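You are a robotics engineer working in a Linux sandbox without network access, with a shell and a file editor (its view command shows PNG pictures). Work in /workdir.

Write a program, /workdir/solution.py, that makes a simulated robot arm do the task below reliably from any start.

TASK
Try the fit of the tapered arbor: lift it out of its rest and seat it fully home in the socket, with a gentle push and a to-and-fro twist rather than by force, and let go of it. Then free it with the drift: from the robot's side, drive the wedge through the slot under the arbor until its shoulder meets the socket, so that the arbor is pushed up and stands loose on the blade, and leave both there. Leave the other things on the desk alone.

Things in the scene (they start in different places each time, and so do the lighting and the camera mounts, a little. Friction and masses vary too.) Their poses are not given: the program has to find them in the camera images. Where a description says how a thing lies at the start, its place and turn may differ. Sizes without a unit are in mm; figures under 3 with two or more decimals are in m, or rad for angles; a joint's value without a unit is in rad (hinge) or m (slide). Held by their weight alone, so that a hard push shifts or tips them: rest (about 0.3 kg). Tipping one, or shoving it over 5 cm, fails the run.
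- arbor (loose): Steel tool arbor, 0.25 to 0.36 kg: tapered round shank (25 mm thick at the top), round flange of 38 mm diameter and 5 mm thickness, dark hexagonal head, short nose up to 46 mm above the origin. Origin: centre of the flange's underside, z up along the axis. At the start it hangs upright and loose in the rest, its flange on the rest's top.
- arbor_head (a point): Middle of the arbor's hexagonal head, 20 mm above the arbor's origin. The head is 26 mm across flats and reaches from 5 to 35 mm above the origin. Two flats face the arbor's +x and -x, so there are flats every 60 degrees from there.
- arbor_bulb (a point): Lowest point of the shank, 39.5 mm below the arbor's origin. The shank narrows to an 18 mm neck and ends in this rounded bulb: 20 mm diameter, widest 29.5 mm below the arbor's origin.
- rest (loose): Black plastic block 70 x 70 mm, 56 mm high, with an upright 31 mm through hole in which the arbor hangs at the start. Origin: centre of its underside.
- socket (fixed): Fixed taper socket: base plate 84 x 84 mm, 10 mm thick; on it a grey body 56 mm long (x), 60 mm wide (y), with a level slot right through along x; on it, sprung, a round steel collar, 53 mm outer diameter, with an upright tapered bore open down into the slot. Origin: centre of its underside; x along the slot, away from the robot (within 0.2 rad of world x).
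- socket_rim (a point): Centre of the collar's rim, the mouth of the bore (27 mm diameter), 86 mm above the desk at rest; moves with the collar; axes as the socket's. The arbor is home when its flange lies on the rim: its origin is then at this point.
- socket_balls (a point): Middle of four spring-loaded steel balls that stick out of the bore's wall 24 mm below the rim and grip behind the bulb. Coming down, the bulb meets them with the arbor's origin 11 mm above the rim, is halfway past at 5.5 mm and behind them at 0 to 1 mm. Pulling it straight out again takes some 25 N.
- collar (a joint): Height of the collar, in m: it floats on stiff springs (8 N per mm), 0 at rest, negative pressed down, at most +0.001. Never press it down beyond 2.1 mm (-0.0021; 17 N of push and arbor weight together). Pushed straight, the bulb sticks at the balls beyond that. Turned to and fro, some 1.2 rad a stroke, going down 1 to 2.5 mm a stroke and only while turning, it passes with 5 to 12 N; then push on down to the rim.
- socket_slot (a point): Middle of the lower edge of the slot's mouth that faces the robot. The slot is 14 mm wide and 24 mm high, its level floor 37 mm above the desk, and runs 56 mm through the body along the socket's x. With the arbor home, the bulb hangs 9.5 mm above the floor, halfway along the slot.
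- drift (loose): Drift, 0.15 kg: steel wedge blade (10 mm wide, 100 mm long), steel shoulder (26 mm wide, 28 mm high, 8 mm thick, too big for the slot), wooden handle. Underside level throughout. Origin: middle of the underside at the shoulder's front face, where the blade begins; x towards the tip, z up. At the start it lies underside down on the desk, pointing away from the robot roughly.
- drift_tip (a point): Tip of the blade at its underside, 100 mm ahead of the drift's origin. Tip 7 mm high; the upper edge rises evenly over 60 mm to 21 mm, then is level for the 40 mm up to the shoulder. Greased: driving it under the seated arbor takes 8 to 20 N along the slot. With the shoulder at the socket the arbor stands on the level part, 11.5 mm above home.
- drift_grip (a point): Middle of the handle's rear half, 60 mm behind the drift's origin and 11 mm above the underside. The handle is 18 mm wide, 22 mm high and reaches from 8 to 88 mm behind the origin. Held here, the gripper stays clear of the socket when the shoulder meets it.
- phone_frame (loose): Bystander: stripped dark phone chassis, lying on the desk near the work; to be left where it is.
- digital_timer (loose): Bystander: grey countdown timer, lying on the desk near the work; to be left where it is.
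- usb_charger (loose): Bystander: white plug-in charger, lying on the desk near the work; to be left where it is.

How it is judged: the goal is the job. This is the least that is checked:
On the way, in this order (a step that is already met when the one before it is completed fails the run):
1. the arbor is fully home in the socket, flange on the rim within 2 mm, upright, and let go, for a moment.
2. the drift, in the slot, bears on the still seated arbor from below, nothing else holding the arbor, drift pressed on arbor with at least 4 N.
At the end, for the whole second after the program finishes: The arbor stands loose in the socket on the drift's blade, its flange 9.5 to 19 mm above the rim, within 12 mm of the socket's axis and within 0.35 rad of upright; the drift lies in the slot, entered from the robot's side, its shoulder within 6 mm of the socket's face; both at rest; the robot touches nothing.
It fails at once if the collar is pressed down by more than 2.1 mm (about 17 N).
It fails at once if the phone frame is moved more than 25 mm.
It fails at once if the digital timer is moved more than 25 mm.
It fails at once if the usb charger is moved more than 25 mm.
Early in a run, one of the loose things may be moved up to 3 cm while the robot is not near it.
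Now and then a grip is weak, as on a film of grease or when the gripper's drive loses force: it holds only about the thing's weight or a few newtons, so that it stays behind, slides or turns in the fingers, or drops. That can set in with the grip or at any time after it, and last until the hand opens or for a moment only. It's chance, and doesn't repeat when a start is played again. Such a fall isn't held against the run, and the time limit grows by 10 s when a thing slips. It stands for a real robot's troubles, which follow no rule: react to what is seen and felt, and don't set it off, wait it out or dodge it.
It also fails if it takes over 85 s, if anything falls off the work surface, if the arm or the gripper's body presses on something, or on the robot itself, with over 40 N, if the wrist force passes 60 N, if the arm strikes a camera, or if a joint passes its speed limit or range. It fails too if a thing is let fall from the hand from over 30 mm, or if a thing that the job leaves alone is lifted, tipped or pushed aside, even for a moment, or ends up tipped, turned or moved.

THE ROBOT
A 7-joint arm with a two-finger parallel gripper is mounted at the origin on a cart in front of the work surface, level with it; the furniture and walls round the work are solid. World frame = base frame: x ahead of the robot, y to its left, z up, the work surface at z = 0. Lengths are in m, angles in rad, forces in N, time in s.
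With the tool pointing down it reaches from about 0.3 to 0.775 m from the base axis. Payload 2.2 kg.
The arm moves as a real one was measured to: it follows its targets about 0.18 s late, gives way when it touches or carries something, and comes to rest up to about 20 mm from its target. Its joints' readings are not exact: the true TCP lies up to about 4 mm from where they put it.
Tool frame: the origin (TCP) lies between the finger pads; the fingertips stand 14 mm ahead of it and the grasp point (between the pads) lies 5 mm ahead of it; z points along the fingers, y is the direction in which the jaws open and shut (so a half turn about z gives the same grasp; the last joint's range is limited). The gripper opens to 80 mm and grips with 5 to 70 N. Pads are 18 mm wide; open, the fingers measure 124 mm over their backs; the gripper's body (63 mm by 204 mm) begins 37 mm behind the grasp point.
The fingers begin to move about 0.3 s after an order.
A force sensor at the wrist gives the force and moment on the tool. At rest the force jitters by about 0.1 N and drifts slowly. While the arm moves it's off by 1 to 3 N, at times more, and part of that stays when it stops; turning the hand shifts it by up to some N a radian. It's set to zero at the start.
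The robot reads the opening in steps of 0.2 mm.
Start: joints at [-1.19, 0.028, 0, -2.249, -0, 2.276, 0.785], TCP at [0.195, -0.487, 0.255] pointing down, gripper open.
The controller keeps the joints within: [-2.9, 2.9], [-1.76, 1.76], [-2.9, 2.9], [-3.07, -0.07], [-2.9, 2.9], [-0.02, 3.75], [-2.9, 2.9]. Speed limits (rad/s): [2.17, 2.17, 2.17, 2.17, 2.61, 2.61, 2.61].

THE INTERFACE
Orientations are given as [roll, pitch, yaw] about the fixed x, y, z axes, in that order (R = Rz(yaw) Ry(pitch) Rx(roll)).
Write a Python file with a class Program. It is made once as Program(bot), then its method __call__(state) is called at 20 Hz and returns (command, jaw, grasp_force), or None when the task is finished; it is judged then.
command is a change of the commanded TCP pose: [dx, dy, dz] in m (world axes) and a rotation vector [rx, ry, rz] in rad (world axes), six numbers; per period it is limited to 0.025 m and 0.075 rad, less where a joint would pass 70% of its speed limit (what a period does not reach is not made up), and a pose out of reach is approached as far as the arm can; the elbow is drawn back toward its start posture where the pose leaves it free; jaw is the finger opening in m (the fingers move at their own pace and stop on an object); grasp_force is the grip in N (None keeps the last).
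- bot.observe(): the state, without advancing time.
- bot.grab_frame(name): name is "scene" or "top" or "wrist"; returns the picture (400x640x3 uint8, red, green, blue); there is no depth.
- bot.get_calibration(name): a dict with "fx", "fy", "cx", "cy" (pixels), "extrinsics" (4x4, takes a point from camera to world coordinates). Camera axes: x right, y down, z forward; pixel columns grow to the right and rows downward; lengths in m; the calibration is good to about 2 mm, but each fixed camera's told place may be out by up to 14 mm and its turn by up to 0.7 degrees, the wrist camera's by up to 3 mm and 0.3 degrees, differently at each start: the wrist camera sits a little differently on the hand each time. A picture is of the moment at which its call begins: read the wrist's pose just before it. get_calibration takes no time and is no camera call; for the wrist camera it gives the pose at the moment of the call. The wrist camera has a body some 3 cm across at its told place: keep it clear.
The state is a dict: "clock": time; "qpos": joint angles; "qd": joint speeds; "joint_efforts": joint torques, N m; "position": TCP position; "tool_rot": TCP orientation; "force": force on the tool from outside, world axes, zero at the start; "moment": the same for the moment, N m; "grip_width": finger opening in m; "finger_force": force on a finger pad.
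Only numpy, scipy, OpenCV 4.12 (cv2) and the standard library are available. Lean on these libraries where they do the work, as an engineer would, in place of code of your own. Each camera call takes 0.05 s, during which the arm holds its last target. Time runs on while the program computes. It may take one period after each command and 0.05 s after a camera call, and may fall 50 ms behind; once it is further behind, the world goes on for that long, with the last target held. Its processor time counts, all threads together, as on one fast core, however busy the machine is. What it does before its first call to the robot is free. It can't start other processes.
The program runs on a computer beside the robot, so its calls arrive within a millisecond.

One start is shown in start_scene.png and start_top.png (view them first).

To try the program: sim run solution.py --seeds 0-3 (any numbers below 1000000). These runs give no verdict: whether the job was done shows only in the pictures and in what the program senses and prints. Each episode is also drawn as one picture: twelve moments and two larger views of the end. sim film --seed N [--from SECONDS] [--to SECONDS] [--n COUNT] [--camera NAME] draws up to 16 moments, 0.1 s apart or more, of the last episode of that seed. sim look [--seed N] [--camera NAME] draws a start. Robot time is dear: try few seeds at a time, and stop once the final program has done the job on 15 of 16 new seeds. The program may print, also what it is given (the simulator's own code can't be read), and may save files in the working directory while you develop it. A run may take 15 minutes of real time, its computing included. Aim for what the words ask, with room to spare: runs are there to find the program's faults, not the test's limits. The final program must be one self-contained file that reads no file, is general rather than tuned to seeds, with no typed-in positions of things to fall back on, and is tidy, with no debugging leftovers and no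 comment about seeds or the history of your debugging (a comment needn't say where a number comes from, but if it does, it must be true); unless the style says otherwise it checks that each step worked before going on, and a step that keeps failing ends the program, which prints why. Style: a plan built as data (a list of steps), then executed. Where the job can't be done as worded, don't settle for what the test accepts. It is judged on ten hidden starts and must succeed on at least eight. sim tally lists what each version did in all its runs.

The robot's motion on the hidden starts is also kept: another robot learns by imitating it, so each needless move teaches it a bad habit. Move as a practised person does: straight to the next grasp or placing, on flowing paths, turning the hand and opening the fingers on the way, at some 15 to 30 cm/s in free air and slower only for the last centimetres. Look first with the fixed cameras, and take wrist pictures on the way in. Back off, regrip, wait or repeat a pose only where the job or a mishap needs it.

View /workdir/start_scene.png

View /workdir/start_top.png

```bash
cd /workdir; ls -la; sim --help; sim run --help; sim look --help; sim film --help; nproc; python3 -V
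```

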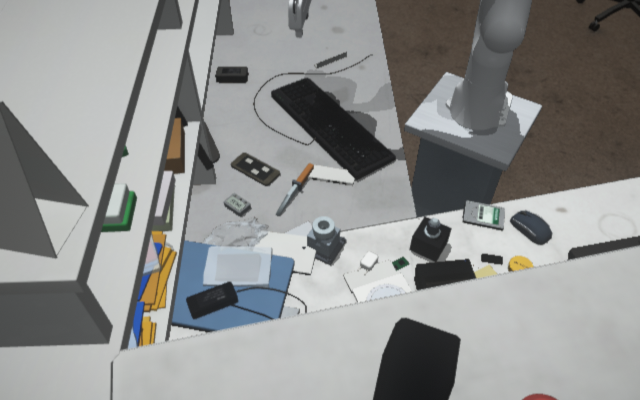

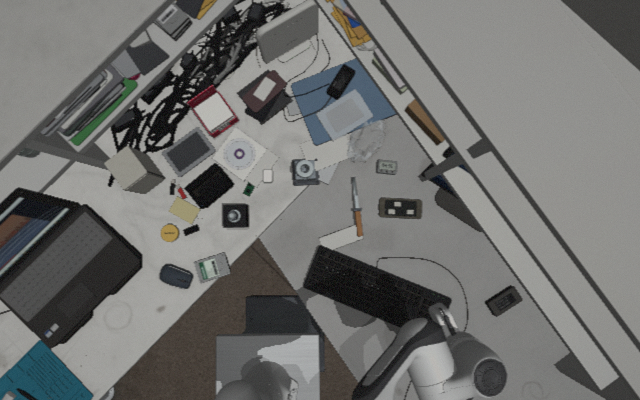

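```text
total 716
drwxr-xr-x  3 agent agent   4096 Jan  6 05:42 .
drwxr-xr-x 23 root  root    4096 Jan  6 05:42 ..
drwxr-xr-x  2 agent agent   4096 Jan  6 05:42 pics
-rw-r--r--  1 agent agent 275623 Jan  1  1970 start_scene.png
-rw-r--r--  1 agent agent 438483 Jan  1  1970 start_top.png
usage: sim [-h] {run,look,film,tally} ...

positional arguments:
  {run,look,film,tally}

options:
  -h, --help            show this help message and exit
usage: sim run [-h] [--seeds SEEDS] [--film] program

positional arguments:
  program

options:
  -h, --help     show this help message and exit
  --seeds SEEDS
  --film
usage: sim look [-h] [--seed SEED] [--camera CAMERA]

options:
  -h, --help       show this help message and exit
  --seed SEED
  --camera CAMERA
usage: sim film [-h] [--seed SEED] [--from START] [--to STOP] [--n N]
                [--camera CAMERA]

options:
  -h, --help       show this help message and exit
  --seed SEED
  --from START
  --to STOP
  --n N
  --camera CAMERA
4
Python 3.13.15
```

```bash
cd /workdir; for s in 0 1 2; do sim look --seed $s --camera top; done; sim look --seed 0 --camera wrist;  sim look --seed 0; ls -la pics; python3 -c "
import cv2,scipy,numpy;print(cv2.__version__,scipy.__version__,numpy.__version__)"; pip list 2>/dev/null; sim tally
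```

```text
picture: /workdir/pics/look_1.png
picture: /workdir/pics/look_2.png
picture: /workdir/pics/look_3.png
picture: /workdir/pics/look_4.png
picture: /workdir/pics/look_5.png
total 1896
drwxr-xr-x 2 agent agent   4096 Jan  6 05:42 .
drwxr-xr-x 3 agent agent   4096 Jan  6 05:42 ..
-rw-r--r-- 1 agent agent 432471 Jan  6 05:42 look_1.png
-rw-r--r-- 1 agent agent 436765 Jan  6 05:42 look_2.png
-rw-r--r-- 1 agent agent 437834 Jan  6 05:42 look_3.png
-rw-r--r-- 1 agent agent 345507 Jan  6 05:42 look_4.png
-rw-r--r-- 1 agent agent 273016 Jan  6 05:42 look_5.png
4.12.0 1.16.1 2.3.5
no runs yet
```

View /workdir/pics/look_1.png

View /workdir/pics/look_2.png

View /workdir/pics/look_3.png

View /workdir/pics/look_4.png

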